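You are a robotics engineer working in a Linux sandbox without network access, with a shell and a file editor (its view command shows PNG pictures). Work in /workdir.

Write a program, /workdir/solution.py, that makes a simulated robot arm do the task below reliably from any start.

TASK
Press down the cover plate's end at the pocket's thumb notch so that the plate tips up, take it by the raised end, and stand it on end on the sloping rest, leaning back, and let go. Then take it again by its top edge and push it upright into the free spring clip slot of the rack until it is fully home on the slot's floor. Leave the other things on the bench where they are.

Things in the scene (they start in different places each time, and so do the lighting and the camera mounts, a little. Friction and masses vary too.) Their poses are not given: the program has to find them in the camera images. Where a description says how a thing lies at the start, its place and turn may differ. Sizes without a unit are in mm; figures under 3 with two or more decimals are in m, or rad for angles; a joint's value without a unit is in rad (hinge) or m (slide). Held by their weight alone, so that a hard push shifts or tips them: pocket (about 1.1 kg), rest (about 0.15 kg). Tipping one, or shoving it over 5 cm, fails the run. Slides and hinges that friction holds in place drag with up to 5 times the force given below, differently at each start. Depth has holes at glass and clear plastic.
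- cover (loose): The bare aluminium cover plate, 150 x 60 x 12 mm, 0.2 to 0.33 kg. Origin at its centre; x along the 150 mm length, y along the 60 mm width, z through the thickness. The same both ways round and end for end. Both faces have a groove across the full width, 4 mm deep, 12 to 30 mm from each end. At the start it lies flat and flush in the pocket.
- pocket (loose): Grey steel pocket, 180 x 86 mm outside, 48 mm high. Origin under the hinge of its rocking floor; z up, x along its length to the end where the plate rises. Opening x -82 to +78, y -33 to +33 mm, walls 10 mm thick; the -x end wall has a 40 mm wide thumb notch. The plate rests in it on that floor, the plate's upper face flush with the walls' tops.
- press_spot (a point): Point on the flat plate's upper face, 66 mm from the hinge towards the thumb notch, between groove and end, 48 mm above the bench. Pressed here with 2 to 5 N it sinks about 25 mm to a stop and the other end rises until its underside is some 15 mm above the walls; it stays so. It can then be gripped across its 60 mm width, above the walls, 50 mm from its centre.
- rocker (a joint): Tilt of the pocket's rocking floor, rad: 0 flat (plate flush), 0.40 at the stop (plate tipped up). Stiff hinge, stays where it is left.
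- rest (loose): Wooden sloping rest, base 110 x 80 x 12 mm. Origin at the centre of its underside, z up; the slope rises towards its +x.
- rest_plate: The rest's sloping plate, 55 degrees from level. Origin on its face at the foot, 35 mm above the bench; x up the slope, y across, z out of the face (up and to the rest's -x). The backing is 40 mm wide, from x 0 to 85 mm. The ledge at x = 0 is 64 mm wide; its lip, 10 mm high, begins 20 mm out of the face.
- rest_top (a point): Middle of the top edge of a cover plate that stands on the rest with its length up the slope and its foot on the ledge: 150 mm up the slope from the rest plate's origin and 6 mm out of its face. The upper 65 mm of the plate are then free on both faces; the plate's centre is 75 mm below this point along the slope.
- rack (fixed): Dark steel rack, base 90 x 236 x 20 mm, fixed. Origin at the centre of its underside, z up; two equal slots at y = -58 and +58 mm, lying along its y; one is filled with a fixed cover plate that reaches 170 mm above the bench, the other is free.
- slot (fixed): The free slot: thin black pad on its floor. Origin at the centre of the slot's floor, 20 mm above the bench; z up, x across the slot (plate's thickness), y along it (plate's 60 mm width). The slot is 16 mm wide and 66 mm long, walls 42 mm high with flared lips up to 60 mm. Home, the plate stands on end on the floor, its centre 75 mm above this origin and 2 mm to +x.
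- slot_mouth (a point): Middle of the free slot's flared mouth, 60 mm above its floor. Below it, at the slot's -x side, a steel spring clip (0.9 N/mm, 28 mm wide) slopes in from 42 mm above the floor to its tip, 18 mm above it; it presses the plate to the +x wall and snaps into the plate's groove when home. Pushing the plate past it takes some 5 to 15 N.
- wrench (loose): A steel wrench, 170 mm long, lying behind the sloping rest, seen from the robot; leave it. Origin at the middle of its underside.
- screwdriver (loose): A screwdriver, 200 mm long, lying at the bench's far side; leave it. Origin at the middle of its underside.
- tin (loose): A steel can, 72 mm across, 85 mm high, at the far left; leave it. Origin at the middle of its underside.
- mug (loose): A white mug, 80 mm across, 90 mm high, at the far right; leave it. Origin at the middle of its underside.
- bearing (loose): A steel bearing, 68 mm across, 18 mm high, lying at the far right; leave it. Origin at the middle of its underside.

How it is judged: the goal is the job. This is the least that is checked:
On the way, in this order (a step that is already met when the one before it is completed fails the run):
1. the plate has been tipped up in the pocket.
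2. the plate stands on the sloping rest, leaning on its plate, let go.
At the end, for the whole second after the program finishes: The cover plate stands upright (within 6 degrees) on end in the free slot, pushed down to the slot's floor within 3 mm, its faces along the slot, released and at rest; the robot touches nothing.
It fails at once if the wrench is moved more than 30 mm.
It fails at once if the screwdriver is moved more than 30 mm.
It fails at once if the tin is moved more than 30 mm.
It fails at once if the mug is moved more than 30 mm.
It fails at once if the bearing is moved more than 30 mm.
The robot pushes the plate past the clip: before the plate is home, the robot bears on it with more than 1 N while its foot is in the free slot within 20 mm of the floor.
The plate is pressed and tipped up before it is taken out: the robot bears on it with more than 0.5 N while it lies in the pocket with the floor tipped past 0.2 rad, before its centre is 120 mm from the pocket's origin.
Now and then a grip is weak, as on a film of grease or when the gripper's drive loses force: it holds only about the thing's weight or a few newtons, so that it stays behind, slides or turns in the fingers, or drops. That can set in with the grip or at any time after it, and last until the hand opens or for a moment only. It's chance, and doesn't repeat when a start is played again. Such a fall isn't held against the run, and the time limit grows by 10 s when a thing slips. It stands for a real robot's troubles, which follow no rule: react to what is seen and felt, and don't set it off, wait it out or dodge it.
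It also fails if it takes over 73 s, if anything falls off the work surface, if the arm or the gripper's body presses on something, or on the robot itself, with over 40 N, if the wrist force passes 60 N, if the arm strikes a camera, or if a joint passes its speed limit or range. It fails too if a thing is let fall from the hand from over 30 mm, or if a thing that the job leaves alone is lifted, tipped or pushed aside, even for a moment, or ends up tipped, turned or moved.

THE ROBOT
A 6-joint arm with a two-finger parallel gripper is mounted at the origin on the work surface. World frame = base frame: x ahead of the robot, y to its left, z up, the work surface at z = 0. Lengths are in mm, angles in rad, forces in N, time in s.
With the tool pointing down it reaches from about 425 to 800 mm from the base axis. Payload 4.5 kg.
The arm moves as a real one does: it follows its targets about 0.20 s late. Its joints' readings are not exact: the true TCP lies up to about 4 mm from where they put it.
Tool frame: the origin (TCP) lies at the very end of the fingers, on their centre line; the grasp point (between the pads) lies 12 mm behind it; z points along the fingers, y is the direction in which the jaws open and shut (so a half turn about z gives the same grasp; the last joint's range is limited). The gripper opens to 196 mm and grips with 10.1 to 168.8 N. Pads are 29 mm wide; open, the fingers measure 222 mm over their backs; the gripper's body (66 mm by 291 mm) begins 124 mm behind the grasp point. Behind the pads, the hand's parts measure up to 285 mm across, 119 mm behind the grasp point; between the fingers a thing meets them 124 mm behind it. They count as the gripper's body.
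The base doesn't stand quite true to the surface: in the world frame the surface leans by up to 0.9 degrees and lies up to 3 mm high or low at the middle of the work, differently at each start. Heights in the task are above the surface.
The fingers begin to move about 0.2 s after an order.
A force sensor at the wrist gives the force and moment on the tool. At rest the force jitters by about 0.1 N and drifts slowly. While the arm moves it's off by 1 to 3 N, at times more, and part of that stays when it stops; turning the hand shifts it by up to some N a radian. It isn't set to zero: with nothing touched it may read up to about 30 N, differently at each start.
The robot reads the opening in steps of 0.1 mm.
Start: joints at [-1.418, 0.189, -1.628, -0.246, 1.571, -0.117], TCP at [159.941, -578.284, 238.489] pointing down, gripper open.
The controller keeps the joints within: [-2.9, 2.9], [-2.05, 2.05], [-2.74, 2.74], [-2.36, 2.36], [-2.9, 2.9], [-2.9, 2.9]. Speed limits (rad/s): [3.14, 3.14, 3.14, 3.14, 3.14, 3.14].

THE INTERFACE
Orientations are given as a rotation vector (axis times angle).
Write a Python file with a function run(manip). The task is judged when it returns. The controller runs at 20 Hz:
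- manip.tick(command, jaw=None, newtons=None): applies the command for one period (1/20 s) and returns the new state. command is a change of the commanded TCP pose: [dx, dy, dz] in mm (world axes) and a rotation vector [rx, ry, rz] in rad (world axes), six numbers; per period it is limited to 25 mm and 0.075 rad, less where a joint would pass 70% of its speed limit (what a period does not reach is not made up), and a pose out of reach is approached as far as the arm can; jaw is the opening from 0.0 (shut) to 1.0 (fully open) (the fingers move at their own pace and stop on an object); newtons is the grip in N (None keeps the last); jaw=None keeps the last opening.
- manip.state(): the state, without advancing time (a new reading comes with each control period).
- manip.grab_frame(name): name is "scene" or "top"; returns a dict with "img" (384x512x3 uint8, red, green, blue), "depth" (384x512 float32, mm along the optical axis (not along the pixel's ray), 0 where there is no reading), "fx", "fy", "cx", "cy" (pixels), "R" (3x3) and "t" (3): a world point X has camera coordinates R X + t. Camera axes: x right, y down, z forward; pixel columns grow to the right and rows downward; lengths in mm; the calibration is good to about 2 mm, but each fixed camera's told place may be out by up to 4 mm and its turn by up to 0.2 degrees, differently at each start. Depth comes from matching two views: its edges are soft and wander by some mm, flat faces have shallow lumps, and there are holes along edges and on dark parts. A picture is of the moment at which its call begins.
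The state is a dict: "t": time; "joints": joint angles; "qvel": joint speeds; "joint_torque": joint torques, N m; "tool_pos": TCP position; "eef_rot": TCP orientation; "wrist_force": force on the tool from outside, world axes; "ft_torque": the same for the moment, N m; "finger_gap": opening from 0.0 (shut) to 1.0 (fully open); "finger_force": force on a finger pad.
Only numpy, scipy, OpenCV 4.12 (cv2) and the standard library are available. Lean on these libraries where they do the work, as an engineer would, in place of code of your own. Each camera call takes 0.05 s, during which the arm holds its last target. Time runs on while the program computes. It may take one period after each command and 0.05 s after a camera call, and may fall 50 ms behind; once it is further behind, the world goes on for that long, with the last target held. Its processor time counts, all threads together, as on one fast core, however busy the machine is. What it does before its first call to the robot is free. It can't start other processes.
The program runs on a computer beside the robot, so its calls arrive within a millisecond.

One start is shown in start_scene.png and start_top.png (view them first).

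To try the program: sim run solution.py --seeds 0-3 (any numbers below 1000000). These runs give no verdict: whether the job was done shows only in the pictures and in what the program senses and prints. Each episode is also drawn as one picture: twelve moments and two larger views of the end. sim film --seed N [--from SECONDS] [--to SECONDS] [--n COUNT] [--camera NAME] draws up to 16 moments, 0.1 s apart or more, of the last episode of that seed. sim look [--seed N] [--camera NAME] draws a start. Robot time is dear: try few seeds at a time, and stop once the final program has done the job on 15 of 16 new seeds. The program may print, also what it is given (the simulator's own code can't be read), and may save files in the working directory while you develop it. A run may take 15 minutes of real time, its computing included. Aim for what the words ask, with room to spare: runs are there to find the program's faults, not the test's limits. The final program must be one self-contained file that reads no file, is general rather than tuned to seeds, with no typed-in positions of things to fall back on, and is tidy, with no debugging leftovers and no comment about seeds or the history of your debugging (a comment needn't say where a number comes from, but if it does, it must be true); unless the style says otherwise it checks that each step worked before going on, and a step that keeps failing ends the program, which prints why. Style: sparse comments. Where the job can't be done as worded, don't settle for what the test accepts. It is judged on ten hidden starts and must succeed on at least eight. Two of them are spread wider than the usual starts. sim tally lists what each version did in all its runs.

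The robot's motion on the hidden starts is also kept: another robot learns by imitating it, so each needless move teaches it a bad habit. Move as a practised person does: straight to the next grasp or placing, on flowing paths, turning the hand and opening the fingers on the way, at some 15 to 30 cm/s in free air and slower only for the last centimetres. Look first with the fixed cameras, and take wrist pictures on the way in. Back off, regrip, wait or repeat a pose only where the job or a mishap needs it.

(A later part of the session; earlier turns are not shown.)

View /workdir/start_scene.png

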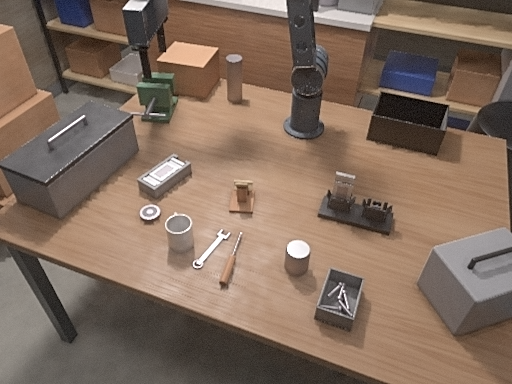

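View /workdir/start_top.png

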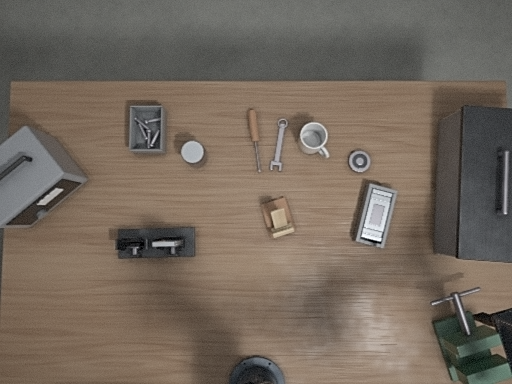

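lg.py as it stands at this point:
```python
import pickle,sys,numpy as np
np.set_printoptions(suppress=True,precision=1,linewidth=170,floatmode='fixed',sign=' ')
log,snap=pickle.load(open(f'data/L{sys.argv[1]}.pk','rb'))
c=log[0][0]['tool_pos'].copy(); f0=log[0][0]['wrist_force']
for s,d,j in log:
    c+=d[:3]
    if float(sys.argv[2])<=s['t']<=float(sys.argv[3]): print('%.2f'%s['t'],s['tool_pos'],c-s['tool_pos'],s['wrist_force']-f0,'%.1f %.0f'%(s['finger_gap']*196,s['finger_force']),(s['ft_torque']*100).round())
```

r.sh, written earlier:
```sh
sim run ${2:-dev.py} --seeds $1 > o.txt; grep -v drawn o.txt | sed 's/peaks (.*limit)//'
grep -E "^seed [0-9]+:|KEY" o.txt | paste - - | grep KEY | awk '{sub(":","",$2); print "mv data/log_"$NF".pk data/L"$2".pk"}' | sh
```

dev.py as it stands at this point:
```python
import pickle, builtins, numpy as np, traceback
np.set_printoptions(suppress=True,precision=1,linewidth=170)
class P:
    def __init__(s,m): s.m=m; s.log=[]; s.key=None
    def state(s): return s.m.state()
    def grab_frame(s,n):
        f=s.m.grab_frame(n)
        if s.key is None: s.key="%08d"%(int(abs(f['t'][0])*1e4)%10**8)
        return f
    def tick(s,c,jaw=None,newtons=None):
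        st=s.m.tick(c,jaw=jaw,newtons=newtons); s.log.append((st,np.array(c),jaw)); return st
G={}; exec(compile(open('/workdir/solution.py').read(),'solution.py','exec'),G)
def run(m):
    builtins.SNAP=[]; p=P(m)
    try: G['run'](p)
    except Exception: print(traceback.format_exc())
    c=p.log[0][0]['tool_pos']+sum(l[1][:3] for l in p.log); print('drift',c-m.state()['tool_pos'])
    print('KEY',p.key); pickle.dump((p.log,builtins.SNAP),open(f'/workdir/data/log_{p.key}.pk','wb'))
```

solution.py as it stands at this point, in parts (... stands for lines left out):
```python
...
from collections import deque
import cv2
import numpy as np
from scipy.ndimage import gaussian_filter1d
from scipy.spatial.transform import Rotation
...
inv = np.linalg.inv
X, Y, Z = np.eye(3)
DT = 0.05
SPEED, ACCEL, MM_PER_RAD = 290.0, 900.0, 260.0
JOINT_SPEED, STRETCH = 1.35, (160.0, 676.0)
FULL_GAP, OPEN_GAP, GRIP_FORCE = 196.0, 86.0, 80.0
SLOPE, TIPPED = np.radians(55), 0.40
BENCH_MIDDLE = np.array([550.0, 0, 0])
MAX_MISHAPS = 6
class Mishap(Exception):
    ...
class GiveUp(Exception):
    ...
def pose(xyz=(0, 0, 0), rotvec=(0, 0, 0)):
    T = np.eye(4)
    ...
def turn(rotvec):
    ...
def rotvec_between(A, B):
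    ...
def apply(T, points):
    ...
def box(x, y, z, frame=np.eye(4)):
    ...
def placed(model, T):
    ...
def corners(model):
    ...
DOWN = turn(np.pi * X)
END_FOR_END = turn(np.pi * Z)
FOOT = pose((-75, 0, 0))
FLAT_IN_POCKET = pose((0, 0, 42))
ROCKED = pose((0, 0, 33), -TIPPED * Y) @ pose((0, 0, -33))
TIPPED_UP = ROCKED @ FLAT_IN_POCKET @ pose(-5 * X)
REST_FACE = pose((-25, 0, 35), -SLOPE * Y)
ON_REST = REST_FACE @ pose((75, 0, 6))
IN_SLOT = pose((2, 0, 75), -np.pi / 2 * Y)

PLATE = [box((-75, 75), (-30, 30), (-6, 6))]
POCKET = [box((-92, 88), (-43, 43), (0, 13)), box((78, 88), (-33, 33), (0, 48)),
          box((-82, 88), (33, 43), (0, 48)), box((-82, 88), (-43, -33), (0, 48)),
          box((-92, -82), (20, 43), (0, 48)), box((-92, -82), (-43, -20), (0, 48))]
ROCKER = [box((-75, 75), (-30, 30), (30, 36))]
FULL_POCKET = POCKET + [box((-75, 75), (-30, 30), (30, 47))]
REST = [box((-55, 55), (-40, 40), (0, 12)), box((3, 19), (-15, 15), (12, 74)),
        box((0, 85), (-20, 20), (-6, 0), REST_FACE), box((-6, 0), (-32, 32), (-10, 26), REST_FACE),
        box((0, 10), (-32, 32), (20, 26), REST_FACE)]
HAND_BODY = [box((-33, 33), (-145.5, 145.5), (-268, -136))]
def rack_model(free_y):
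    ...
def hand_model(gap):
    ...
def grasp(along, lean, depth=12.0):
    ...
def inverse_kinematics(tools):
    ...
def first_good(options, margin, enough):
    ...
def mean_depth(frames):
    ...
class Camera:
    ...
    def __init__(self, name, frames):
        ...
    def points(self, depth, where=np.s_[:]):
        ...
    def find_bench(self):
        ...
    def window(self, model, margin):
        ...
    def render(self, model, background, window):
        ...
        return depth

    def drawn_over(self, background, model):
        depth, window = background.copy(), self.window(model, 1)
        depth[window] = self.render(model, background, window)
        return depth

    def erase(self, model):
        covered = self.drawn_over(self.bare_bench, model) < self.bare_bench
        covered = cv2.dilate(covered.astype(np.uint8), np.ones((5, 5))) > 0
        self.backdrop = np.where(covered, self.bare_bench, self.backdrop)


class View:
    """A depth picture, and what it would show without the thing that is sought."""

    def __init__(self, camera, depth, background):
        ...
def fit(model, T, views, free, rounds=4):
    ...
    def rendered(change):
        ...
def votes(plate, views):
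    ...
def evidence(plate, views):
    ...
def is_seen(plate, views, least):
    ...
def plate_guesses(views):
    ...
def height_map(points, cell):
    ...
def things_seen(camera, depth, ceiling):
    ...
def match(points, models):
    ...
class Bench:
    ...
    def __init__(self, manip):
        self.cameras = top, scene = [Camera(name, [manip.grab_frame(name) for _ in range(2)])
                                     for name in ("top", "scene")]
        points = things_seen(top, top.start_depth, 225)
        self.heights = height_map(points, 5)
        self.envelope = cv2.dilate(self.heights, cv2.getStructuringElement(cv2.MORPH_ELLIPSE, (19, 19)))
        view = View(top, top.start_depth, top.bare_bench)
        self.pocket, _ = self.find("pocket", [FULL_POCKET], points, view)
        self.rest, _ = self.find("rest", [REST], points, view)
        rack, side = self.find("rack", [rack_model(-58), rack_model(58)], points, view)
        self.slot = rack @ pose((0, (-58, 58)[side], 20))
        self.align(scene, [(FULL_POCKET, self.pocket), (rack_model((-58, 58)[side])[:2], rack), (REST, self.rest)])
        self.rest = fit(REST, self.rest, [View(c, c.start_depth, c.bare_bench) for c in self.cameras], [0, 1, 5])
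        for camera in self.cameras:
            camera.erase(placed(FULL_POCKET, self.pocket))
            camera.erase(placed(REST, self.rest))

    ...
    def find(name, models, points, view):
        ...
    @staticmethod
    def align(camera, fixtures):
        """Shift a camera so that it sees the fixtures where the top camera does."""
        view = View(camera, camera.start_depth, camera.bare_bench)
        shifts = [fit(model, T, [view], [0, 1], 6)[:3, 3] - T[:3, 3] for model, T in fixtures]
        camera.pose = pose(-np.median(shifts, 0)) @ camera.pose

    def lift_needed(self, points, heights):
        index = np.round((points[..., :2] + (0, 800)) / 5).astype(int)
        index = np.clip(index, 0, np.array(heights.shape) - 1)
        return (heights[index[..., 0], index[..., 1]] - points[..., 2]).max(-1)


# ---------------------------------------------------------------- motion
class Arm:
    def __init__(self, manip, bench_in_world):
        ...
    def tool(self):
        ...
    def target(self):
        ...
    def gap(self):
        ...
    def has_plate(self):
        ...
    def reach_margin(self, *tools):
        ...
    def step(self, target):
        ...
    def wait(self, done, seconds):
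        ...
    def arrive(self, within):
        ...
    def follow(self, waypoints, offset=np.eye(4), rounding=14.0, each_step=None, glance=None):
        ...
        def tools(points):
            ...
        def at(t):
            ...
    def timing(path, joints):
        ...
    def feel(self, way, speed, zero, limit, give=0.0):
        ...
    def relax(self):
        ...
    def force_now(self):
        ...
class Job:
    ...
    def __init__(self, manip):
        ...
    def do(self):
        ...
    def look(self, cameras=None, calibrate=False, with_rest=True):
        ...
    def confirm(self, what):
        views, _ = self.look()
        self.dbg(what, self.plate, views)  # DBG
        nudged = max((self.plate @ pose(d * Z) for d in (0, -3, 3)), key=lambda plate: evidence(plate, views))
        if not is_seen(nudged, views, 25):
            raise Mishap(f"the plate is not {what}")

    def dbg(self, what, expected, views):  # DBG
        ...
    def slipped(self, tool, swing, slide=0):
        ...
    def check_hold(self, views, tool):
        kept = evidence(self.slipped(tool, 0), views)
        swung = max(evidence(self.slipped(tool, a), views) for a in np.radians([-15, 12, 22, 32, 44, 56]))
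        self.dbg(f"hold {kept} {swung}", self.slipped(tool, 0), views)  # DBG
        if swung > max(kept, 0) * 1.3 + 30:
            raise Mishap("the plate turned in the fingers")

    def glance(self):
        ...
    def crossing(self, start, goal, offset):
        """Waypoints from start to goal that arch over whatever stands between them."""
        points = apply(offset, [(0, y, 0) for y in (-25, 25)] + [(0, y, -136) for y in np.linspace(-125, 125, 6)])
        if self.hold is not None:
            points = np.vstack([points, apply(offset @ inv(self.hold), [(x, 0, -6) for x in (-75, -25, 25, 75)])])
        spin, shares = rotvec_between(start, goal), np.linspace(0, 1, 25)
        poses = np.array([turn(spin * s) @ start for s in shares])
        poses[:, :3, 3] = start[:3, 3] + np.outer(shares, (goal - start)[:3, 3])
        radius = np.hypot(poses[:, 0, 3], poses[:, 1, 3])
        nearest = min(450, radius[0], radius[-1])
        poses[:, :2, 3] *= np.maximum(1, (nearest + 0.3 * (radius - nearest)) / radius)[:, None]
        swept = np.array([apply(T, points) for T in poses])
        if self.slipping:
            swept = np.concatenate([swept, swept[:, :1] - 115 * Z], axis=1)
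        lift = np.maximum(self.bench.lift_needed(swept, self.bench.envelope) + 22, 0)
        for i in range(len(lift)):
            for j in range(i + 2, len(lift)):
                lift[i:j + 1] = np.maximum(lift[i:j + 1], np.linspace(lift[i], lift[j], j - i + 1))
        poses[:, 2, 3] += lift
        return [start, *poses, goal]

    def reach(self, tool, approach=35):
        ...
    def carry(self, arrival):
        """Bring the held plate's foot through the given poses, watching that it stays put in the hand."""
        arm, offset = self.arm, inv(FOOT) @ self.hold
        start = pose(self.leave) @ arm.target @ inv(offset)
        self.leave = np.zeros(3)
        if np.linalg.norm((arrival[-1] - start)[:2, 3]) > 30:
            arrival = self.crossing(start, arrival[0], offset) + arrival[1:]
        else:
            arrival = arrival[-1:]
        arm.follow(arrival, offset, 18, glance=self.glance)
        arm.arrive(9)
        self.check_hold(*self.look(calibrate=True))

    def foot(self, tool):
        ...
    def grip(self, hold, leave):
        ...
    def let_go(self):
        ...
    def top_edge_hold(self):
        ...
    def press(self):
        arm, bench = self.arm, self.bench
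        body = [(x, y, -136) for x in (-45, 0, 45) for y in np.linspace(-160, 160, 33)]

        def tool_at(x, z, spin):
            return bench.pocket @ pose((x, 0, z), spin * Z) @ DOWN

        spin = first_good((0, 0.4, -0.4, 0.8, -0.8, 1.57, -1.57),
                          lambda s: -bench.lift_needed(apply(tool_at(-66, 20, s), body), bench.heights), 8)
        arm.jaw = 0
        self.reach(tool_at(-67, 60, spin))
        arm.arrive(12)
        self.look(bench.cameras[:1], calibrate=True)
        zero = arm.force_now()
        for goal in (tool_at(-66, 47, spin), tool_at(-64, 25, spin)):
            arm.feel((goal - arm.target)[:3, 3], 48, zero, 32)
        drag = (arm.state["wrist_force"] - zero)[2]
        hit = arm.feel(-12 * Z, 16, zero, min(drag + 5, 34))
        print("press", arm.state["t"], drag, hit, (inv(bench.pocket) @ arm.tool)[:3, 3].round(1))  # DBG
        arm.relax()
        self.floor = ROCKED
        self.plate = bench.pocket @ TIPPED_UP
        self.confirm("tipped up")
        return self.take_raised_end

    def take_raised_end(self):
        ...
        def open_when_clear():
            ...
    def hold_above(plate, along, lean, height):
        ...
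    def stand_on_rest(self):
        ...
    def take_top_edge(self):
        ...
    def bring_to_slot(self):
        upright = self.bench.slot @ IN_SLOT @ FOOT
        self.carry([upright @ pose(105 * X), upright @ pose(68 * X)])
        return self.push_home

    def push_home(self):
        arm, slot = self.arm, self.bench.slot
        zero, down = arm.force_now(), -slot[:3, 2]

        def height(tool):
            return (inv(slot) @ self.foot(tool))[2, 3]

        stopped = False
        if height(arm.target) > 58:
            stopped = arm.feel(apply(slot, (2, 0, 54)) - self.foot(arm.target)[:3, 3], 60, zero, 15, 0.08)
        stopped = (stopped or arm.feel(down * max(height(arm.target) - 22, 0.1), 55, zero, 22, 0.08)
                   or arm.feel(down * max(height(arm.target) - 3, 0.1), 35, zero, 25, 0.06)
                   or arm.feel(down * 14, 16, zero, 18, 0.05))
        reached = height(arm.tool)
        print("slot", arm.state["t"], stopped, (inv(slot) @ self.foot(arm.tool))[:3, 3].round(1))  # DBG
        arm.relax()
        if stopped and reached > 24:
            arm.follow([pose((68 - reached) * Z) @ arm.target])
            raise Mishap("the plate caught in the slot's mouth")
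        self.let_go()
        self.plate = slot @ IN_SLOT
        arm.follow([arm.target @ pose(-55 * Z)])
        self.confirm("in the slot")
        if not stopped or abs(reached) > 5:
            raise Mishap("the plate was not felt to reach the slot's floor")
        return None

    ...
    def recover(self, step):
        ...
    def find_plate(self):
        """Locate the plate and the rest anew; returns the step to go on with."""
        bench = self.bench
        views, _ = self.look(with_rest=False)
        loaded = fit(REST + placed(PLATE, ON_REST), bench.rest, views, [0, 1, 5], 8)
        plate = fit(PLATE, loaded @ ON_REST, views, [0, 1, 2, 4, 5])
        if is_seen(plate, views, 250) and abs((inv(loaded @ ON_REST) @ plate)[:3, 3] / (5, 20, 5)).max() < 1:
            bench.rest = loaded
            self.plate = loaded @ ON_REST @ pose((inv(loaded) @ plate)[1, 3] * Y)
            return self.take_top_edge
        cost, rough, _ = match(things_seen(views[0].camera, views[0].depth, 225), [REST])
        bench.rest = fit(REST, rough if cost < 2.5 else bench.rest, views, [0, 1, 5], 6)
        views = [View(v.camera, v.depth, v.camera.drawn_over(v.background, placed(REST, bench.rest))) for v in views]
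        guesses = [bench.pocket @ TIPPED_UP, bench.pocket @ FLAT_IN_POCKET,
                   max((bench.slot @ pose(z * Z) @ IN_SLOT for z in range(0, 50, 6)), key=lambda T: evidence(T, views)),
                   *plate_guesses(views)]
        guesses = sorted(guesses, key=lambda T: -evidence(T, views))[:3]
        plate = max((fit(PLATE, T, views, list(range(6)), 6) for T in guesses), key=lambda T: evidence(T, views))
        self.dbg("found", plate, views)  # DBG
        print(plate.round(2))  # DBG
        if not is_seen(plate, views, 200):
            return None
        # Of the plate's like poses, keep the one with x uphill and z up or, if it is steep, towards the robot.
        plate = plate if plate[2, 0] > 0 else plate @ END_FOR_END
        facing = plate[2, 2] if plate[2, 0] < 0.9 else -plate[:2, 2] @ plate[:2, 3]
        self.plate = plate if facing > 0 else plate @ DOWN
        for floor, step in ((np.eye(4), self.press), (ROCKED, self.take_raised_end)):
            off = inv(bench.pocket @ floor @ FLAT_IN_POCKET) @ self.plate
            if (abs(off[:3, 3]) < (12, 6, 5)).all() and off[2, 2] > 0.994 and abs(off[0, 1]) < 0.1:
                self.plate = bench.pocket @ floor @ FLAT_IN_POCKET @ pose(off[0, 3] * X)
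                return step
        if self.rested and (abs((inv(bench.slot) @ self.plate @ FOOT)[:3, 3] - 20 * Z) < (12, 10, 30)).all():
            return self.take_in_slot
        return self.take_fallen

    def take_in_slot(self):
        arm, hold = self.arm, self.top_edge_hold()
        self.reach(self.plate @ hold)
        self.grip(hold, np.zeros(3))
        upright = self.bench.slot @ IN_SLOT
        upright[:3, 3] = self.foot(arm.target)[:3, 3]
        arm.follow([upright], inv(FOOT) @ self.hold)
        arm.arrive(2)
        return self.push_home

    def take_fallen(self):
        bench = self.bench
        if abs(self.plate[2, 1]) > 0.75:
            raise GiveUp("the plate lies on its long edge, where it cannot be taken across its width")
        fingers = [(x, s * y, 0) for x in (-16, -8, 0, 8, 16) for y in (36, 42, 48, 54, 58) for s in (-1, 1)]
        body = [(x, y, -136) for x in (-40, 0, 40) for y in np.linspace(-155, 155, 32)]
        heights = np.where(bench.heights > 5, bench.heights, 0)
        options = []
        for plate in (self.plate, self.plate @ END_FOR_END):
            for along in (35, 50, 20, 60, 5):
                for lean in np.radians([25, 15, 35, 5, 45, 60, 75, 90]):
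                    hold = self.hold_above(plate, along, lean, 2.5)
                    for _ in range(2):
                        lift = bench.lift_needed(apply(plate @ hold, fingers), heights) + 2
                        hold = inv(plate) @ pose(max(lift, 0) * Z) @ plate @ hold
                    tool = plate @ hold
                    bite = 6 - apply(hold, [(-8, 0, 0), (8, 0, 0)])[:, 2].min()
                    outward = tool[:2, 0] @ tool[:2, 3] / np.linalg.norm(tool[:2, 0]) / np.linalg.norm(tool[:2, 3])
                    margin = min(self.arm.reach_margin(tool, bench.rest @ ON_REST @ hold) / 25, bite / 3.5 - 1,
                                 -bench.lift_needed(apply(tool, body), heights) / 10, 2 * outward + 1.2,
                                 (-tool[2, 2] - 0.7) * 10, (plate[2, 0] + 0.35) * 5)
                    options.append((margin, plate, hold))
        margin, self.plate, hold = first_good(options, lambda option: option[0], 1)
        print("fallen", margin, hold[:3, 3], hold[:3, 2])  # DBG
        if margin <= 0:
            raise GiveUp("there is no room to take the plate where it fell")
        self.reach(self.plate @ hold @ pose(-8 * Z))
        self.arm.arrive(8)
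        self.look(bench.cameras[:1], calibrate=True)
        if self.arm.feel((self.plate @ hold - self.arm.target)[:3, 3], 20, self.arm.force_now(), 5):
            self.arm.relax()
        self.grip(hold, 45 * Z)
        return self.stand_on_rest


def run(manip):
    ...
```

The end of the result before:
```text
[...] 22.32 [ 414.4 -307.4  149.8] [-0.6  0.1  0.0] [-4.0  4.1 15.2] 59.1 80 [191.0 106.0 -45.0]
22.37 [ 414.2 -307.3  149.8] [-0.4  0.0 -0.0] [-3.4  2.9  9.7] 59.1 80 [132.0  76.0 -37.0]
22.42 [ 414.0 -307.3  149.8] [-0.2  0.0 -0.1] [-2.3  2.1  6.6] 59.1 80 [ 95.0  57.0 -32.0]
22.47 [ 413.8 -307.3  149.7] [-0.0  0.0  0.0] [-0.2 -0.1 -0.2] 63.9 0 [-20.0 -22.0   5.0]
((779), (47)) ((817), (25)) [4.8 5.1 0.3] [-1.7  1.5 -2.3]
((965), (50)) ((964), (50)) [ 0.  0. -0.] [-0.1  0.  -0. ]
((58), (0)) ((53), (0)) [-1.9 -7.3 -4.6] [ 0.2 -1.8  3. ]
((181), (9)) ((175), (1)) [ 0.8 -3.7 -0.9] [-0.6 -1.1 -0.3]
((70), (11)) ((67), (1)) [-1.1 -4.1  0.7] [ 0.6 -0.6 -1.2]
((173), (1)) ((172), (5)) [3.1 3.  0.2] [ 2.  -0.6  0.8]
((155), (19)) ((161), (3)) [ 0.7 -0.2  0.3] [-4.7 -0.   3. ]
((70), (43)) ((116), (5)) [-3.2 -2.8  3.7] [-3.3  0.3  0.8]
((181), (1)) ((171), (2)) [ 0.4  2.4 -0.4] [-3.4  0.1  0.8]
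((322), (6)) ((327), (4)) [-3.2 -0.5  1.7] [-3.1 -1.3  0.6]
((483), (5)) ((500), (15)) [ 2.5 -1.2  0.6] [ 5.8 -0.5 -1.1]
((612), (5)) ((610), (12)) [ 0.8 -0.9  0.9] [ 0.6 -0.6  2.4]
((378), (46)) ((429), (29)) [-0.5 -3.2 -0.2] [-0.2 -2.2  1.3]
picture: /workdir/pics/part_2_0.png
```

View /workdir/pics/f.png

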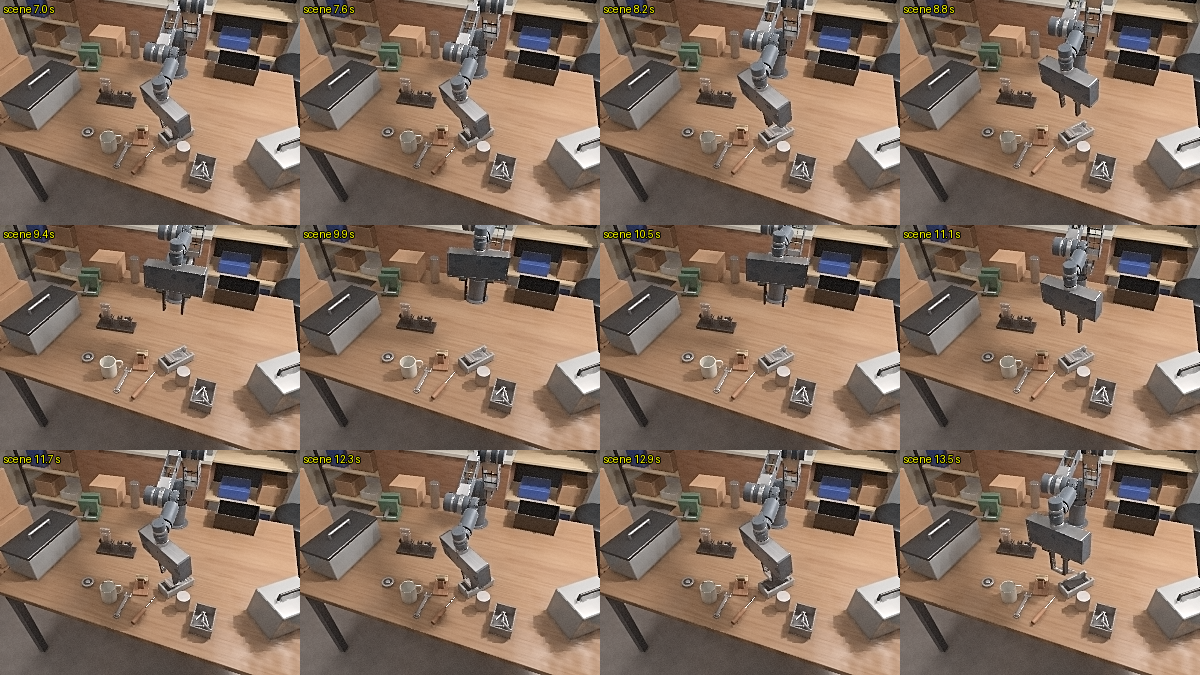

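```bash
cd /workdir; python3 - <<'E'
s=open('solution.py').read()
def rep(a,b,n=1):
    global s
    assert s.count(a)>=1,a
    s=s.replace(a,b)
rep("IN_SLOT = pose((2, 0, 75), -np.pi / 2 * Y)\n","""IN_SLOT = pose((2, 0, 75), -np.pi / 2 * Y)
# The foot's pose going in: leaning a little away from the +x wall, on whose top the groove would catch.
ENTERING = turn(-np.radians(92.5) * Y)
""")
rep('''        upright = self.bench.slot @ IN_SLOT @ FOOT
        self.carry([upright @ pose(105 * X), upright @ pose(68 * X)])
''','''        self.carry([self.bench.slot @ pose((0.5, 0, z)) @ ENTERING for z in (105, 68)])
''')
rep("(2, 0, 54)","(0.5, 0, 54)")
rep("upright = self.bench.slot @ IN_SLOT\n","upright = self.bench.slot @ ENTERING\n")
rep("55, zero, 22, 0.08","55, zero, 16, 0.08")
rep("35, zero, 25, 0.06","35, zero, 22, 0.06")
rep("for d in (0, -3, 3))","for d in (0, -4, 4))")
open('solution.py','w').write(s)
E
cat > mk.py <<'E'
import sys
# usage: mk.py kind grip_no ticks
k,g,n=sys.argv[1],int(sys.argv[2]),int(sys.argv[3])
s=open('dev.py').read()
s=s.replace("    def tick(s,c,jaw=None,newtons=None):\n",f'''    grips=0; since=0; was=False; active=0; done=False
    def tick(s,c,jaw=None,newtons=None):
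        st=s.m.state(); now=jaw==0 and st['finger_force']>3 and st['finger_gap']>.25
        if now and not s.was: s.grips+=1; s.since=0
        s.was=now or (s.was and jaw==0); s.since+=1
        if s.grips=={g} and s.since=={n} and not s.done: s.active=1; s.done=True; print('INJECT',st['t'])
        if s.active:
            s.active+=1
            if jaw>0: s.active=0
            if '{k}'=='drop' and s.active:
                if s.active<5: jaw=.36
                else: s.active=0
            if '{k}'=='weak' and s.active: newtons=1
''')
open('inj.py','w').write(s)
E
python3 mk.py drop 1 22; sh r.sh 21 inj.py;  python3 mk.py drop 2 24; sh r.sh 5 inj.py; python3 mk.py weak 1 3; sh r.sh 6 inj.py; ls -t pics | head -3
```

```text
seed 21: ran (19.14 s, 0.14 s of it while the program computed)
  : {'wrist_N': 25.2, 'joint_speed': 0.43}
  printed:
    calib 4.2417 [3.3 2.4 4.2]
    press 5.6917 7.205873959606935 True [-62.9   0.8  21.8]
    tipped up 5.79 642 102
    hold 248 58 8.09 266 18
    hold 86 42 8.54 89 3
    INJECT 8.6417
    8.9 s: the plate slipped out of the fingers.
    hold 145 18 12.99 165 20
    hold 276 101 13.44 294 18
    hold 335 174 13.89 374 39
    hold 310 209 14.34 357 47
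    calib 15.0417 [-1.   0.6 -1.9]
    hold 303 118 15.04 338 35
    slot 16.8917 True [ 5.1 -1.2  1.6]
    in the slot 17.79 247 17
    The plate is home.
    drift [-0.9  0.2  7.7]
    KEY 00215150
1 run
seed 5: ran (17.52 s, 0.42 s of it while the program computed)
  : {'wrist_N': 19.33, 'joint_speed': 0.43}
  printed:
    calib 3.0333 [-2.7 -0.2 -0.6]
    press 4.4333 6.191175515168503 True [-63.7  -1.2  20.6]
    tipped up 4.53 612 74
    hold 62 24 6.78 95 33
    hold 78 28 7.23 90 12
    hold 16 -40 7.68 21 5
    hold 82 36 8.13 100 18
    calib 8.8833 [ 1.9 -0.3 -0.7]
    hold 179 112 8.88 195 16
    rest 9.6333 True [ 1.6 -0.1  6.6]
    on the rest 10.03 182 7
    hold 119 0 13.03 121 2
    hold 336 160 13.48 339 3
    INJECT 13.6833
    hold 534 406 13.93 555 21
    14.0 s: the plate slipped out of the fingers.
    found 15.98 1115 80
    [[  1.   -0.1  -0.  685.3]
     [  0.1   1.    0.  254.1]
     [  0.   -0.    1.    3.6]
     [  0.    0.    0.    1. ]]
    fallen -0.7152986721112833 [58.9  0.2  4. ] [-0.1 -0.  -1. ]
    Stopped: there is no room to take the plate where it fell.
    drift [-0.5 -0.3 -0.6]
    KEY 00039722
1 run
seed 6: ran (22.26 s, 0.46 s of it while the program computed)
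  : {'wrist_N': 18.59, 'joint_speed': 0.43}
  printed:
    calib 4.9083 [-0.6 -1.2  1.6]
    press 6.3583 7.91580981154374 True [-63.   -0.2  21.3]
    tipped up 6.46 533 42
    INJECT 8.3083
    hold -84 10 8.81 42 126
    hold -44 312 9.26 59 103
    9.3 s: the plate turned in the fingers.
    rehold 9.76 623 17
    hold 622 319 10.41 627 5
    hold 566 336 10.86 570 4
    calib 11.6083 [-0.7  0.6 -0.5]
    hold 450 167 11.61 455 5
    rest 12.7083 True [-0.6 -0.4  3.8]
    on the rest 14.21 477 73
    hold 3 -5 16.01 10 7
    hold 177 10 16.46 181 4
    hold 381 198 16.91 386 5
    calib 17.8083 [0.  0.4 1.3]
    hold 476 272 17.81 482 6
    slot 20.0083 True [ 2.8 -1.  -1.5]
    in the slot 20.91 331 2
    The plate is home.
    drift [-1.1  0.6  6.9]
    KEY 00178268
1 run
film_45_6.png
film_44_5.png
film_43_21.png
```

View /workdir/pics/film_44_5.png

```bash
cd /workdir; sim film --seed 21 --from 8.4 --to 12 --n 8;  cp pics/$(ls -t pics | head -1) pics/f.png; sim film --seed 6 --from 8.4 --to 14.4 --n 12;  cp pics/$(ls -t pics | head -1) pics/g.png; python3 lg.py 6 11.9 14.4
```

View /workdir/pics/f.png

View /workdir/pics/g.png

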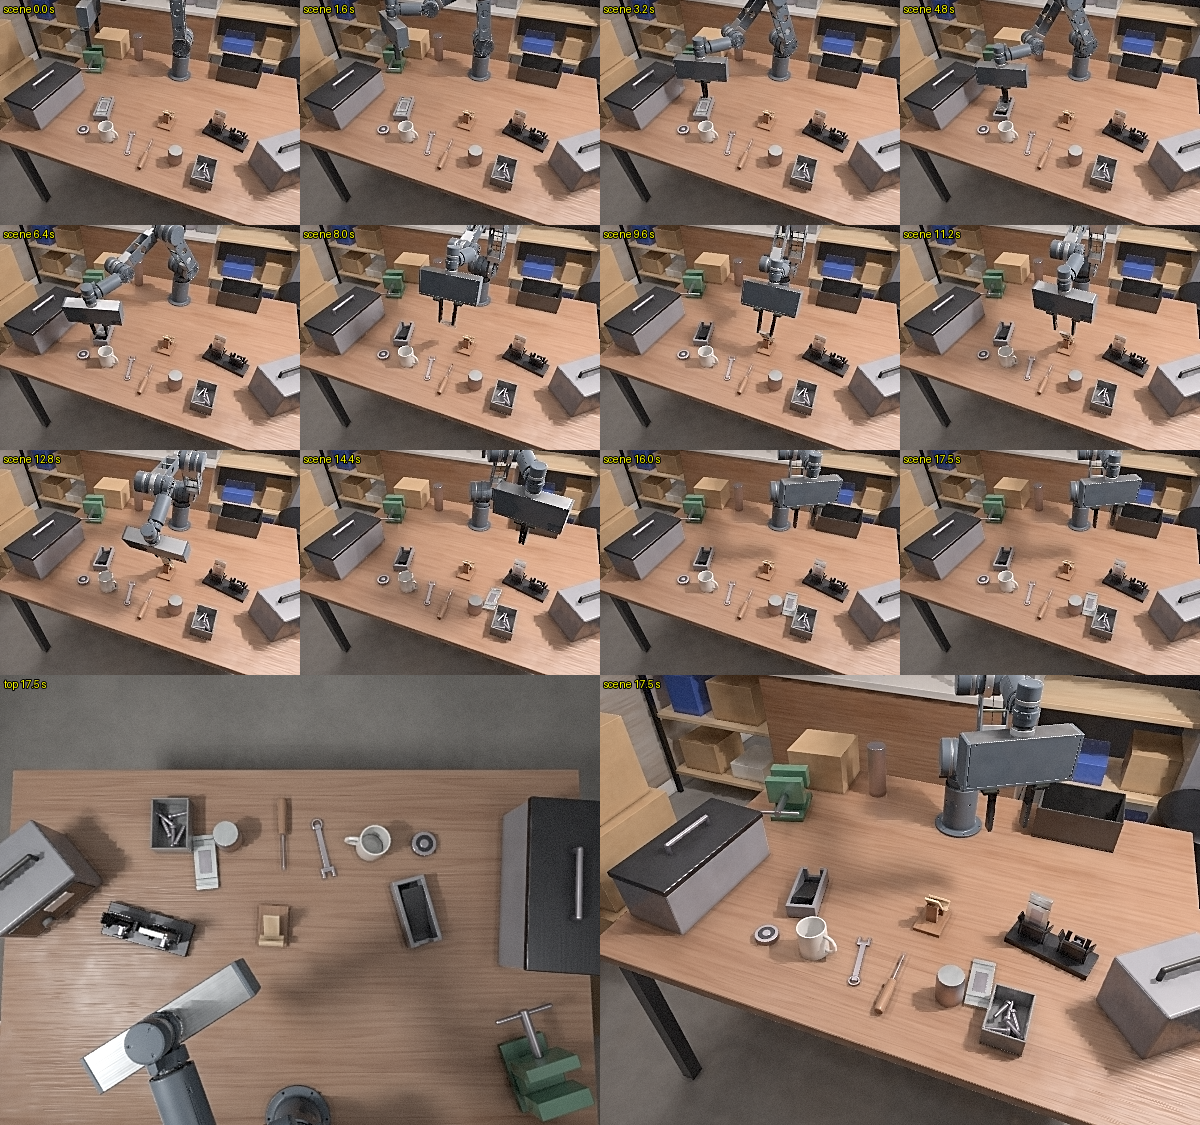

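```text
picture: /workdir/pics/part_3_21.png
picture: /workdir/pics/part_4_6.png
11.91 [443.0  -6.5 198.5] [-0.2  0.4 -7.9] [-1.8 -0.4 -2.3] 60.0 10 [ 32.0   3.0 -74.0]
11.96 [443.0  -6.5 196.7] [-0.1  0.3 -8.1] [-2.0 -0.8 -2.9] 60.0 10 [ 32.0   2.0 -74.0]
12.01 [443.0  -6.5 194.7] [-0.1  0.3 -7.7] [-2.5 -0.6 -2.3] 60.0 10 [ 32.0   4.0 -76.0]
12.06 [443.0  -6.6 192.8] [-0.1  0.4 -6.5] [-2.7 -0.3 -2.5] 60.0 10 [ 32.0   4.0 -75.0]
12.11 [442.9  -6.6 191.1] [-0.1  0.4 -5.5] [-2.3 -0.3 -2.9] 60.0 10 [ 32.0   2.0 -75.0]
12.16 [442.9  -6.6 189.6] [-0.1  0.4 -4.8] [-2.1 -0.0 -2.9] 60.0 10 [ 33.0   4.0 -74.0]
12.21 [442.9  -6.7 188.4] [-0.1  0.5 -4.3] [-2.3 -0.3 -2.3] 60.0 10 [ 32.0   5.0 -75.0]
12.26 [442.9  -6.7 187.4] [-0.2  0.5 -4.1] [-2.4 -0.4 -2.5] 60.0 10 [ 33.0   8.0 -74.0]
12.31 [442.9  -6.7 186.5] [-0.2  0.5 -3.9] [-2.2 -0.1 -2.0] 60.0 10 [ 34.0  10.0 -75.0]
12.36 [442.8  -6.6 185.7] [-0.2  0.5 -3.8] [-1.9 -0.7 -2.1] 60.0 10 [ 34.0  13.0 -74.0]
12.41 [442.8  -6.6 184.8] [-0.3  0.5 -3.7] [-2.6 -0.1 -2.0] 60.0 10 [ 34.0  16.0 -75.0]
12.46 [442.8  -6.6 184.1] [-0.3  0.5 -3.7] [-2.4 -0.1 -2.3] 60.0 10 [ 34.0  17.0 -75.0]
12.51 [442.7  -6.6 183.3] [-0.3  0.5 -3.7] [-2.3  0.1 -2.2] 60.0 10 [ 35.0  18.0 -74.0]
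12.56 [442.7  -6.6 182.5] [-0.3  0.5 -3.7] [-2.4 -0.1 -2.2] 60.0 10 [ 37.0  18.0 -75.0]
12.61 [442.6  -6.6 181.7] [-0.3  0.5 -3.6] [-2.2 -0.6 -2.1] 60.0 10 [ 35.0  19.0 -74.0]
12.66 [442.6  -6.6 181.0] [-0.3  0.5 -3.6] [-2.4 -0.3 -1.9] 60.0 10 [ 36.0  20.0 -75.0]
12.71 [442.6  -6.6 180.3] [-0.4  0.5 -3.7] [-2.8 -0.0  0.9] 60.0 10 [ 35.0  23.0 -74.0]
12.76 [443.1  -6.7 180.1] [-0.5  0.1  0.2] [-2.0 -0.6  3.7] 60.0 10 [ 19.0  18.0 -72.0]
12.81 [443.3  -6.7 180.1] [ 0.0 -0.1  0.2] [-1.9 -0.3  3.4] 60.0 10 [ 18.0  21.0 -73.0]
12.86 [443.3  -6.8 180.1] [ 1.6 -0.5  0.2] [-2.4  0.0  2.6] 60.0 10 [ 37.0  20.0 -75.0]
12.91 [443.3  -6.9 180.2] [ 4.4 -1.4 -0.0] [-3.2  0.5  1.4] 60.0 10 [ 45.0  26.0 -75.0]
12.96 [443.9  -7.1 180.3] [ 7.8 -2.5 -0.4] [-3.4  0.6  0.2] 60.0 10 [ 50.0  28.0 -75.0]
13.01 [445.2  -7.6 180.3] [11.5 -3.8 -0.9] [-4.7  0.5 -0.9] 60.0 10 [ 49.0  30.0 -76.0]
13.06 [447.6  -8.4 180.2] [14.4 -4.7 -1.6] [-3.9  0.2 -2.1] 60.0 10 [ 42.0  26.0 -77.0]
13.11 [450.8  -9.6 180.1] [16.4 -5.4 -2.4] [-4.0  0.6 -1.1] 60.0 10 [ 34.0  16.0 -78.0]
13.16 [454.8 -10.9 179.8] [17.4 -5.7 -3.3] [-3.3  1.3 -2.1] 60.0 10 [ 27.0   2.0 -78.0]
13.21 [459.3 -12.5 179.3] [17.8 -5.8 -4.2] [-2.4  0.7 -2.4] 60.0 10 [ 18.0 -14.0 -80.0]
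13.26 [464.1 -14.1 178.6] [17.7 -5.8 -5.0] [-3.3 -0.1 -2.9] 60.0 10 [ 10.0 -32.0 -81.0]
13.31 [469.1 -15.8 177.7] [17.3 -5.7 -5.8] [-2.3 -1.5 -1.8] 60.0 10 [  3.0 -49.0 -81.0]
13.36 [474.0 -17.5 176.6] [16.9 -5.5 -6.5] [-2.7 -0.8 -1.6] 60.0 10 [ -2.0 -60.0 -83.0]
13.41 [478.7 -19.1 175.3] [16.3 -5.3 -7.1] [-3.3 -0.4 -1.5] 60.0 10 [ -8.0 -74.0 -84.0]
13.46 [483.4 -20.7 173.8] [15.6 -5.1 -7.6] [-2.5 -0.2 -2.1] 60.0 10 [-14.0 -86.0 -85.0]
13.51 [488.0 -22.3 172.2] [14.9 -4.8 -8.0] [-2.6  1.3 -2.0] 60.0 10 [-21.0 -97.0 -85.0]
13.56 [492.3 -23.8 170.4] [14.0 -4.5 -8.3] [-2.0  0.4 -1.7] 60.0 10 [ -27.0 -108.0  -85.0]
13.61 [496.5 -25.2 168.5] [12.5 -4.0 -8.1] [-1.8  0.7 -1.5] 60.0 10 [ -32.0 -122.0  -88.0]
13.66 [500.3 -26.5 166.6] [10.3 -3.2 -7.1] [-1.3 -0.5 -1.5] 60.0 10 [ -38.0 -135.0  -88.0]
13.71 [503.6 -27.7 164.6] [ 7.7 -2.3 -5.6] [-1.1 -0.5 -1.5] 60.0 10 [ -41.0 -151.0  -89.0]
13.76 [506.2 -28.6 162.8] [ 5.2 -1.4 -3.9] [ 0.2 -0.6  0.6] 60.0 10 [ -43.0 -161.0  -92.0]
13.81 [508.1 -29.3 161.4] [ 3.3 -0.7 -2.5] [ 0.7 -0.7  0.2] 60.0 10 [ -46.0 -164.0  -93.0]
13.86 [509.3 -29.8 160.4] [ 2.1 -0.3 -1.5] [-0.0 -0.9  0.6] 60.0 10 [ -47.0 -163.0  -92.0]
13.91 [510.1 -30.1 159.8] [ 1.3  0.1 -0.9] [-0.8 -0.8  1.1] 58.9 80 [ -47.0 -145.0  -90.0]
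13.96 [510.6 -30.3 159.6] [ 0.8  0.2 -0.7] [-1.2 -0.4  0.1] 58.9 80 [ -50.0 -145.0  -89.0]
14.01 [510.8 -30.3 159.5] [ 0.6  0.3 -0.6] [-2.0 -0.3 -0.3] 58.9 80 [ -52.0 -144.0  -87.0]
14.06 [510.9 -30.4 159.4] [ 0.5  0.3 -0.5] [-2.4 -0.2 -0.8] 58.9 80 [ -54.0 -147.0  -86.0]
14.11 [511.1 -30.3 159.5] [ 0.3  0.3 -0.6] [-2.5 -0.1  1.3] 63.8 0 [ -40.0 -132.0  -90.0]
14.16 [511.3 -30.3 159.7] [ 0.0  0.3 -0.8] [-1.9  0.0  1.5] 72.7 0 [ -41.0 -132.0  -89.0]
14.31 [511.5 -30.4 159.8] [ 0.7  0.1  0.2] [-2.4  0.2  1.2] 85.3 0 [ -40.0 -131.0  -89.0]
14.36 [511.6 -30.4 159.9] [ 2.5 -0.6  2.5] [-2.5 -0.2  1.1] 85.8 0 [ -39.0 -132.0  -90.0]
```

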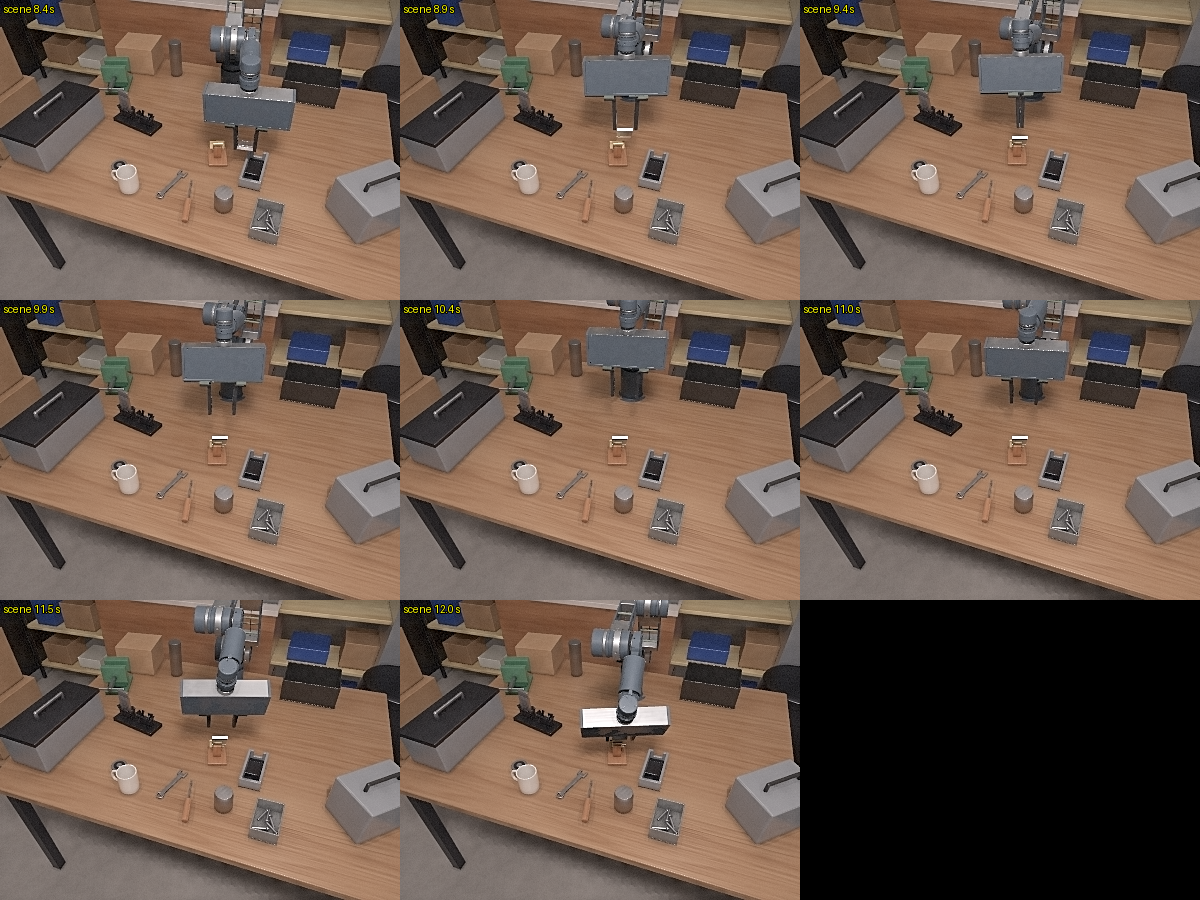

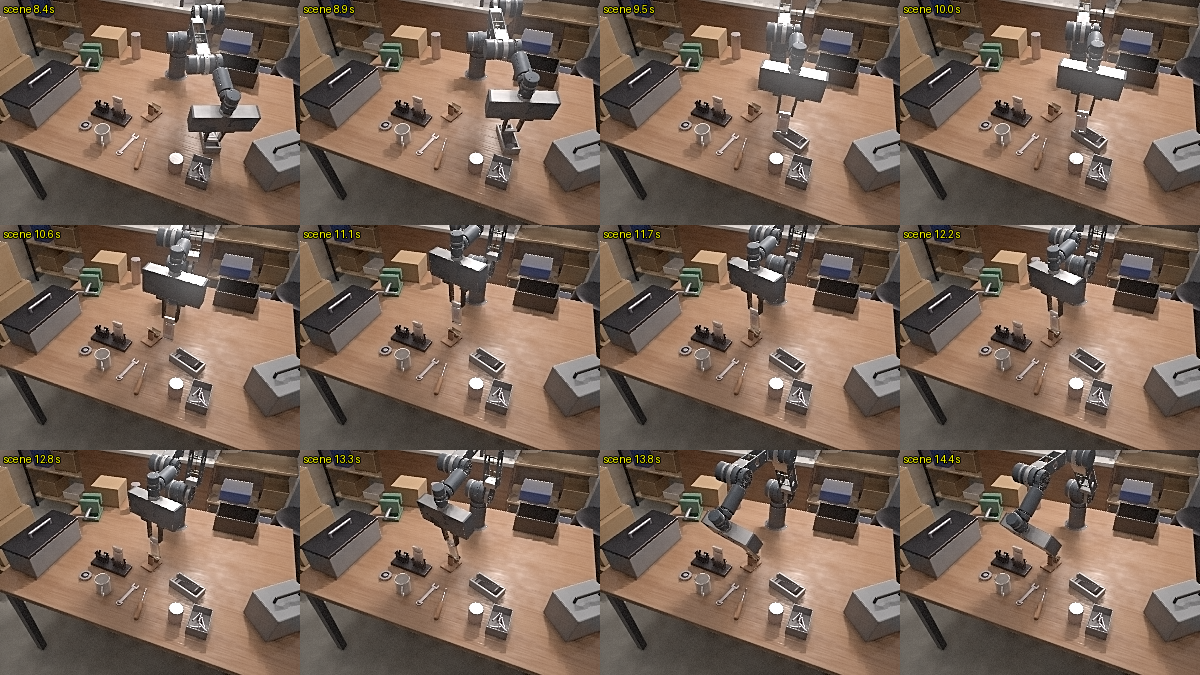

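```bash
cd /workdir; python3 - <<'E'
s=open('solution.py').read()
def rep(a,b,n=1):
    global s
    assert s.count(a)>=1,a
    s=s.replace(a,b)
rep('''        if self.slipping:
            swept = np.concatenate([swept, swept[:, :1] - 115 * Z], axis=1)
''','''        if self.hold is not None:
            # Room also for the plate hanging down, should it swing in the fingers.
            swept = np.concatenate([swept, swept[:, :2] - 118 * Z], axis=1)
''')
rep("if swung > max(kept, 0) * 1.3 + 30:","if swung - kept > 30 + 0.3 * abs(kept):")
rep('''        self.check_hold(*self.look(calibrate=True))
''','''        views, tool = self.look(calibrate=True)
        self.check_hold(views, tool)
        if self.slipping:
            self.hold = inv(fit(PLATE, tool @ inv(self.hold), views, [0, 2, 4])) @ tool
''')
rep("for along in (35, 50, 20, 60, 5):","for along in (35, 50, 20, 60, 0, -20, -38):")
rep('''        self.heights = height_map(points, 5)
        self.envelope = cv2.dilate(self.heights, cv2.getStructuringElement(cv2.MORPH_ELLIPSE, (19, 19)))
''','''        self.heights = self.envelope = 0
        self.add_obstacles(points[points[:, 2] > 5])
''')
rep('''    def lift_needed(self, points, heights):
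''','''    def add_obstacles(self, points):
        self.heights = np.maximum(self.heights, height_map(points, 5))
        self.envelope = cv2.dilate(self.heights, cv2.getStructuringElement(cv2.MORPH_ELLIPSE, (19, 19)))

    @staticmethod
    def lift_needed(points, heights):
''')
rep('''        heights = np.where(bench.heights > 5, bench.heights, 0)
''','')
rep("fingers), heights)","fingers), bench.heights)")
rep("body), heights)","body), bench.heights)")
rep('''    def erase(self, model):
        covered = self.drawn_over(self.bare_bench, model) < self.bare_bench
        covered = cv2.dilate(covered.astype(np.uint8), np.ones((5, 5))) > 0
        self.backdrop = np.where(covered, self.bare_bench, self.backdrop)
''','''    def erased(self, depth, model):
        covered = self.drawn_over(self.bare_bench, model) < self.bare_bench
        return np.where(cv2.dilate(covered.astype(np.uint8), np.ones((7, 7))) > 0, self.bare_bench, depth)
''')
rep('''            camera.erase(placed(FULL_POCKET, self.pocket))
            camera.erase(placed(REST, self.rest))
''','''            for model, T in ((FULL_POCKET, self.pocket), (REST, self.rest)):
                camera.backdrop = camera.erased(camera.backdrop, placed(model, T))
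''')
rep('''        return self.take_fallen
''','''        top = views[0].camera
        others = things_seen(top, top.erased(cv2.medianBlur(views[0].depth, 3), placed(PLATE, self.plate)), 225)
        bench.add_obstacles(others[others[:, 2] > 7])
        return self.take_fallen
''')
open('solution.py','w').write(s)
E
python3 mk.py drop 2 24; sh r.sh 5 inj.py; python3 mk.py weak 1 3; sh r.sh 6 inj.py; python3 mk.py drop 1 26; sh r.sh 7 inj.py; ls -t pics | head -3
```

```text
seed 5: ran (61.49 s, 1.14 s of it while the program computed)
  : {'wrist_N': 20.03, 'joint_speed': 0.68}
  printed:
    calib 2.9583 [-2.7  0.5 -0.4]
    press 4.3583 6.204141651838752 True [-63.7  -1.3  20.7]
    tipped up 4.46 640 46
    hold 34 27 6.71 77 43
    hold 27 19 7.16 59 32
    hold -12 -3 7.61 21 33
    hold 30 57 8.06 38 8
    hold 67 182 8.56 121 54
    8.6 s: the plate turned in the fingers.
    rehold 9.06 333 16
    calib 9.7083 [ 2.  -1.2 -1.1]
    hold 264 120 9.71 279 15
    rest 10.5583 True [ 0.9 -0.1  6.7]
    on the rest 11.41 91 9
    hold 117 0 14.31 118 1
    hold 315 85 14.76 317 2
    INJECT 14.9583
    hold 535 392 15.21 535 0
    15.3 s: the plate slipped out of the fingers.
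    found 17.26 988 72
    [[  0.8   0.5  -0.  637.1]
     [ -0.5   0.8  -0.  246.2]
     [ -0.    0.    1.    4.4]
     [  0.    0.    0.    1. ]]
    fallen 0.7730532598803745 [-39.1   0.3   0.5] [-0.1 -0.  -1. ]
    calib 19.5833 [ 1.3 -0.4  0.8]
    hold 616 107 21.08 621 5
    hold 583 340 21.53 587 4
    hold 352 45 21.98 353 1
    hold 54 -75 22.43 54 0
    hold 183 -43 22.93 193 10
    hold 196 0 23.43 205 9
    calib 24.7833 [ 0.1  0.4 -0. ]
    hold 871 526 24.78 899 28
    rest 26.0833 False [108.3  27.7  28. ]
    on the rest 26.48 262 289
    26.5 s: the plate is not on the rest.
    found 30.83 936 66
    [[ -1.    0.2  -0.  636.1]
     [ -0.2  -1.   -0.  128.6]
     [ -0.   -0.    1.    5.4]
     [  0.    0.    0.    1. ]]
    fallen 0.5289477960759393 [55.2  0.3  3. ] [-0.4 -0.  -0.9]
    calib 33.9 [-1.1 -1.2  0.2]
    35.4 s: the fingers missed the plate.
    found 39.0 897 75
    [[  1.   -0.2  -0.  637.7]
     [  0.2   1.    0.  128.5]
     [  0.   -0.    1.    4.9]
     [  0.    0.    0.    1. ]]
    fallen 0.5099738810682948 [55.1 -0.2  3.9] [-0.4 -0.  -0.9]
    calib 42.2083 [ 0.4 -0.2 -0.4]
    43.7 s: the fingers missed the plate.
    found 47.36 896 78
    [[ -1.    0.2  -0.  636.5]
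     [ -0.2  -1.    0.  128.6]
     [ -0.    0.    1.    5.1]
     [  0.    0.    0.    1. ]]
    fallen 0.4639335311925231 [55.2 -0.3  3.7] [-0.4 -0.  -0.9]
    calib 50.3917 [ 0.1 -0.1  0.3]
    51.9 s: the fingers missed the plate.
    found 55.54 987 72
    [[ -1.    0.2  -0.  637.2]
     [ -0.2  -1.   -0.  127.8]
     [ -0.   -0.    1.    5.4]
     [  0.    0.    0.    1. ]]
    fallen 0.5146231794077005 [55.1  0.1  2.9] [-0.4 -0.  -0.9]
    calib 58.6167 [-0.4  0.5 -0. ]
    Stopped: too many mishaps, the last being that the fingers missed the plate.
    drift [ 44.9   2.3 -89. ]
    KEY 00039722
1 run
seed 6: ran (26.07 s, 0.22 s of it while the program computed)
  : {'wrist_N': 18.95, 'joint_speed': 0.43}
  printed:
    calib 4.55 [-0.3 -1.4  1.7]
    press 6.0 7.7734558059152965 True [-62.9  -0.2  21.3]
    tipped up 6.1 554 21
    INJECT 7.95
    8.2 s: the plate slipped out of the fingers.
    found 10.3 1001 41
    [[  0.8  -0.4  -0.4 537.3]
     [  0.3   0.9  -0.1 337.4]
     [  0.4  -0.    0.9  36. ]
     [  0.    0.    0.    1. ]]
    hold 175 95 13.22 178 3
    hold 177 87 13.67 191 14
    hold 63 42 14.12 76 13
    hold 59 -17 14.57 60 1
    calib 15.4667 [-0.5  0.7 -0.2]
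    hold 169 95 15.47 175 6
    rest 16.5667 True [-3.9 -0.3  6.7]
    on the rest 16.97 182 10
    hold 4 -8 19.92 8 4
    hold 181 -17 20.37 183 2
    hold 379 156 20.82 383 4
    hold 466 233 21.27 473 7
    calib 21.7667 [-0.2  0.5  0.7]
    hold 467 197 21.77 480 13
    slot 23.8167 True [ 3.3 -1.2 -0.3]
    in the slot 24.72 324 13
    The plate is home.
    drift [-0.8  0.9  7. ]
    KEY 00178268
1 run
seed 7: ran (54.62 s, 1.37 s of it while the program computed)
  : {'wrist_N': 16.78, 'joint_speed': 0.46}
  printed:
    calib 2.6667 [-1.9 -3.5 -2.2]
    press 3.8667 3.94722842780315 True [-63.5  -0.3  22.5]
    tipped up 3.97 474 36
    hold 179 -15 6.27 183 4
    hold 157 -16 6.72 165 8
    INJECT 7.0167
    hold 53 -17 7.17 59 6
    7.3 s: the plate slipped out of the fingers.
    found 8.87 1265 49
    [[  -1.    -0.2    0.1  551.1]
     [   0.1   -1.    -0.  -154.9]
     [   0.1   -0.     1.    11.1]
     [   0.     0.     0.     1. ]]
    fallen 0.6701267414784027 [-22.2   0.4   0.9] [-0.1 -0.  -1. ]
    calib 10.6167 [ 0.1  0.9 -0.2]
    hold 390 177 12.07 410 20
    hold 458 386 12.52 460 2
    hold 397 281 12.97 397 0
    hold 254 79 13.42 254 0
    hold 96 -21 13.92 99 3
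    hold 31 -87 14.42 35 4
    hold 25 -102 14.92 38 13
    calib 16.1167 [-0.4  0.  -0.1]
    hold 964 708 16.12 969 5
    rest 17.4167 False [110.6  26.9  31.4]
    on the rest 17.82 278 162
    17.8 s: the plate is not on the rest.
    found 22.12 615 42
    [[  0.9   0.3   0.1 575.6]
     [ -0.3   1.    0.  -86.3]
     [ -0.1  -0.1   1.   10.5]
     [  0.    0.    0.    1. ]]
    fallen 0.5709505008631538 [-21.9  -0.5  -1.5] [-0.1 -0.  -1. ]
    calib 24.325 [ 0.6 -0.   0.7]
    25.9 s: the fingers missed the plate.
    found 28.93 548 23
    [[  0.9   0.3   0.1 573.1]
     [ -0.3   1.   -0.  -85. ]
     [ -0.1  -0.    1.   10.6]
     [  0.    0.    0.    1. ]]
    fallen 0.28351575372413435 [-22.1  -0.2   0.8] [-0.1 -0.  -1. ]
    calib 31.2 [-0.2 -0.2  0.1]
    32.8 s: the fingers missed the plate.
    found 35.8 551 18
    [[  0.9   0.3   0.1 573.2]
     [ -0.3   0.9  -0.  -85.9]
     [ -0.1  -0.    1.   10.4]
     [  0.    0.    0.    1. ]]
    fallen 0.2875731196179299 [-22.1  -0.    1.9] [-0.1 -0.  -1. ]
    calib 38.1083 [-0.2 -0.1 -0. ]
    39.6 s: the fingers missed the plate.
    found 42.66 565 13
    [[  0.9   0.3   0.1 573.5]
     [ -0.3   1.   -0.  -85.8]
     [ -0.1  -0.    1.   10.8]
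     [  0.    0.    0.    1. ]]
    fallen 0.3388272780162265 [-21.9  -0.2   1.2] [-0.1 -0.  -1. ]
    calib 44.925 [ 0.1 -0.2 -0.1]
    46.4 s: the fingers missed the plate.
    found 49.48 559 22
    [[  0.9   0.3   0.1 573.6]
     [ -0.3   0.9   0.  -85.7]
     [ -0.1  -0.    1.   10.8]
     [  0.    0.    0.    1. ]]
    fallen 0.39487285030685937 [-22.   -0.4  -0.3] [-0.1 -0.  -1. ]
    calib 51.75 [ 0.3  0.6 -0.1]
    Stopped: too many mishaps, the last being that the fingers missed the plate.
    drift [ -59.7   -3.5 -106.2]
    KEY 00054625
1 run
film_48_7.png
film_47_6.png
film_46_5.png
```

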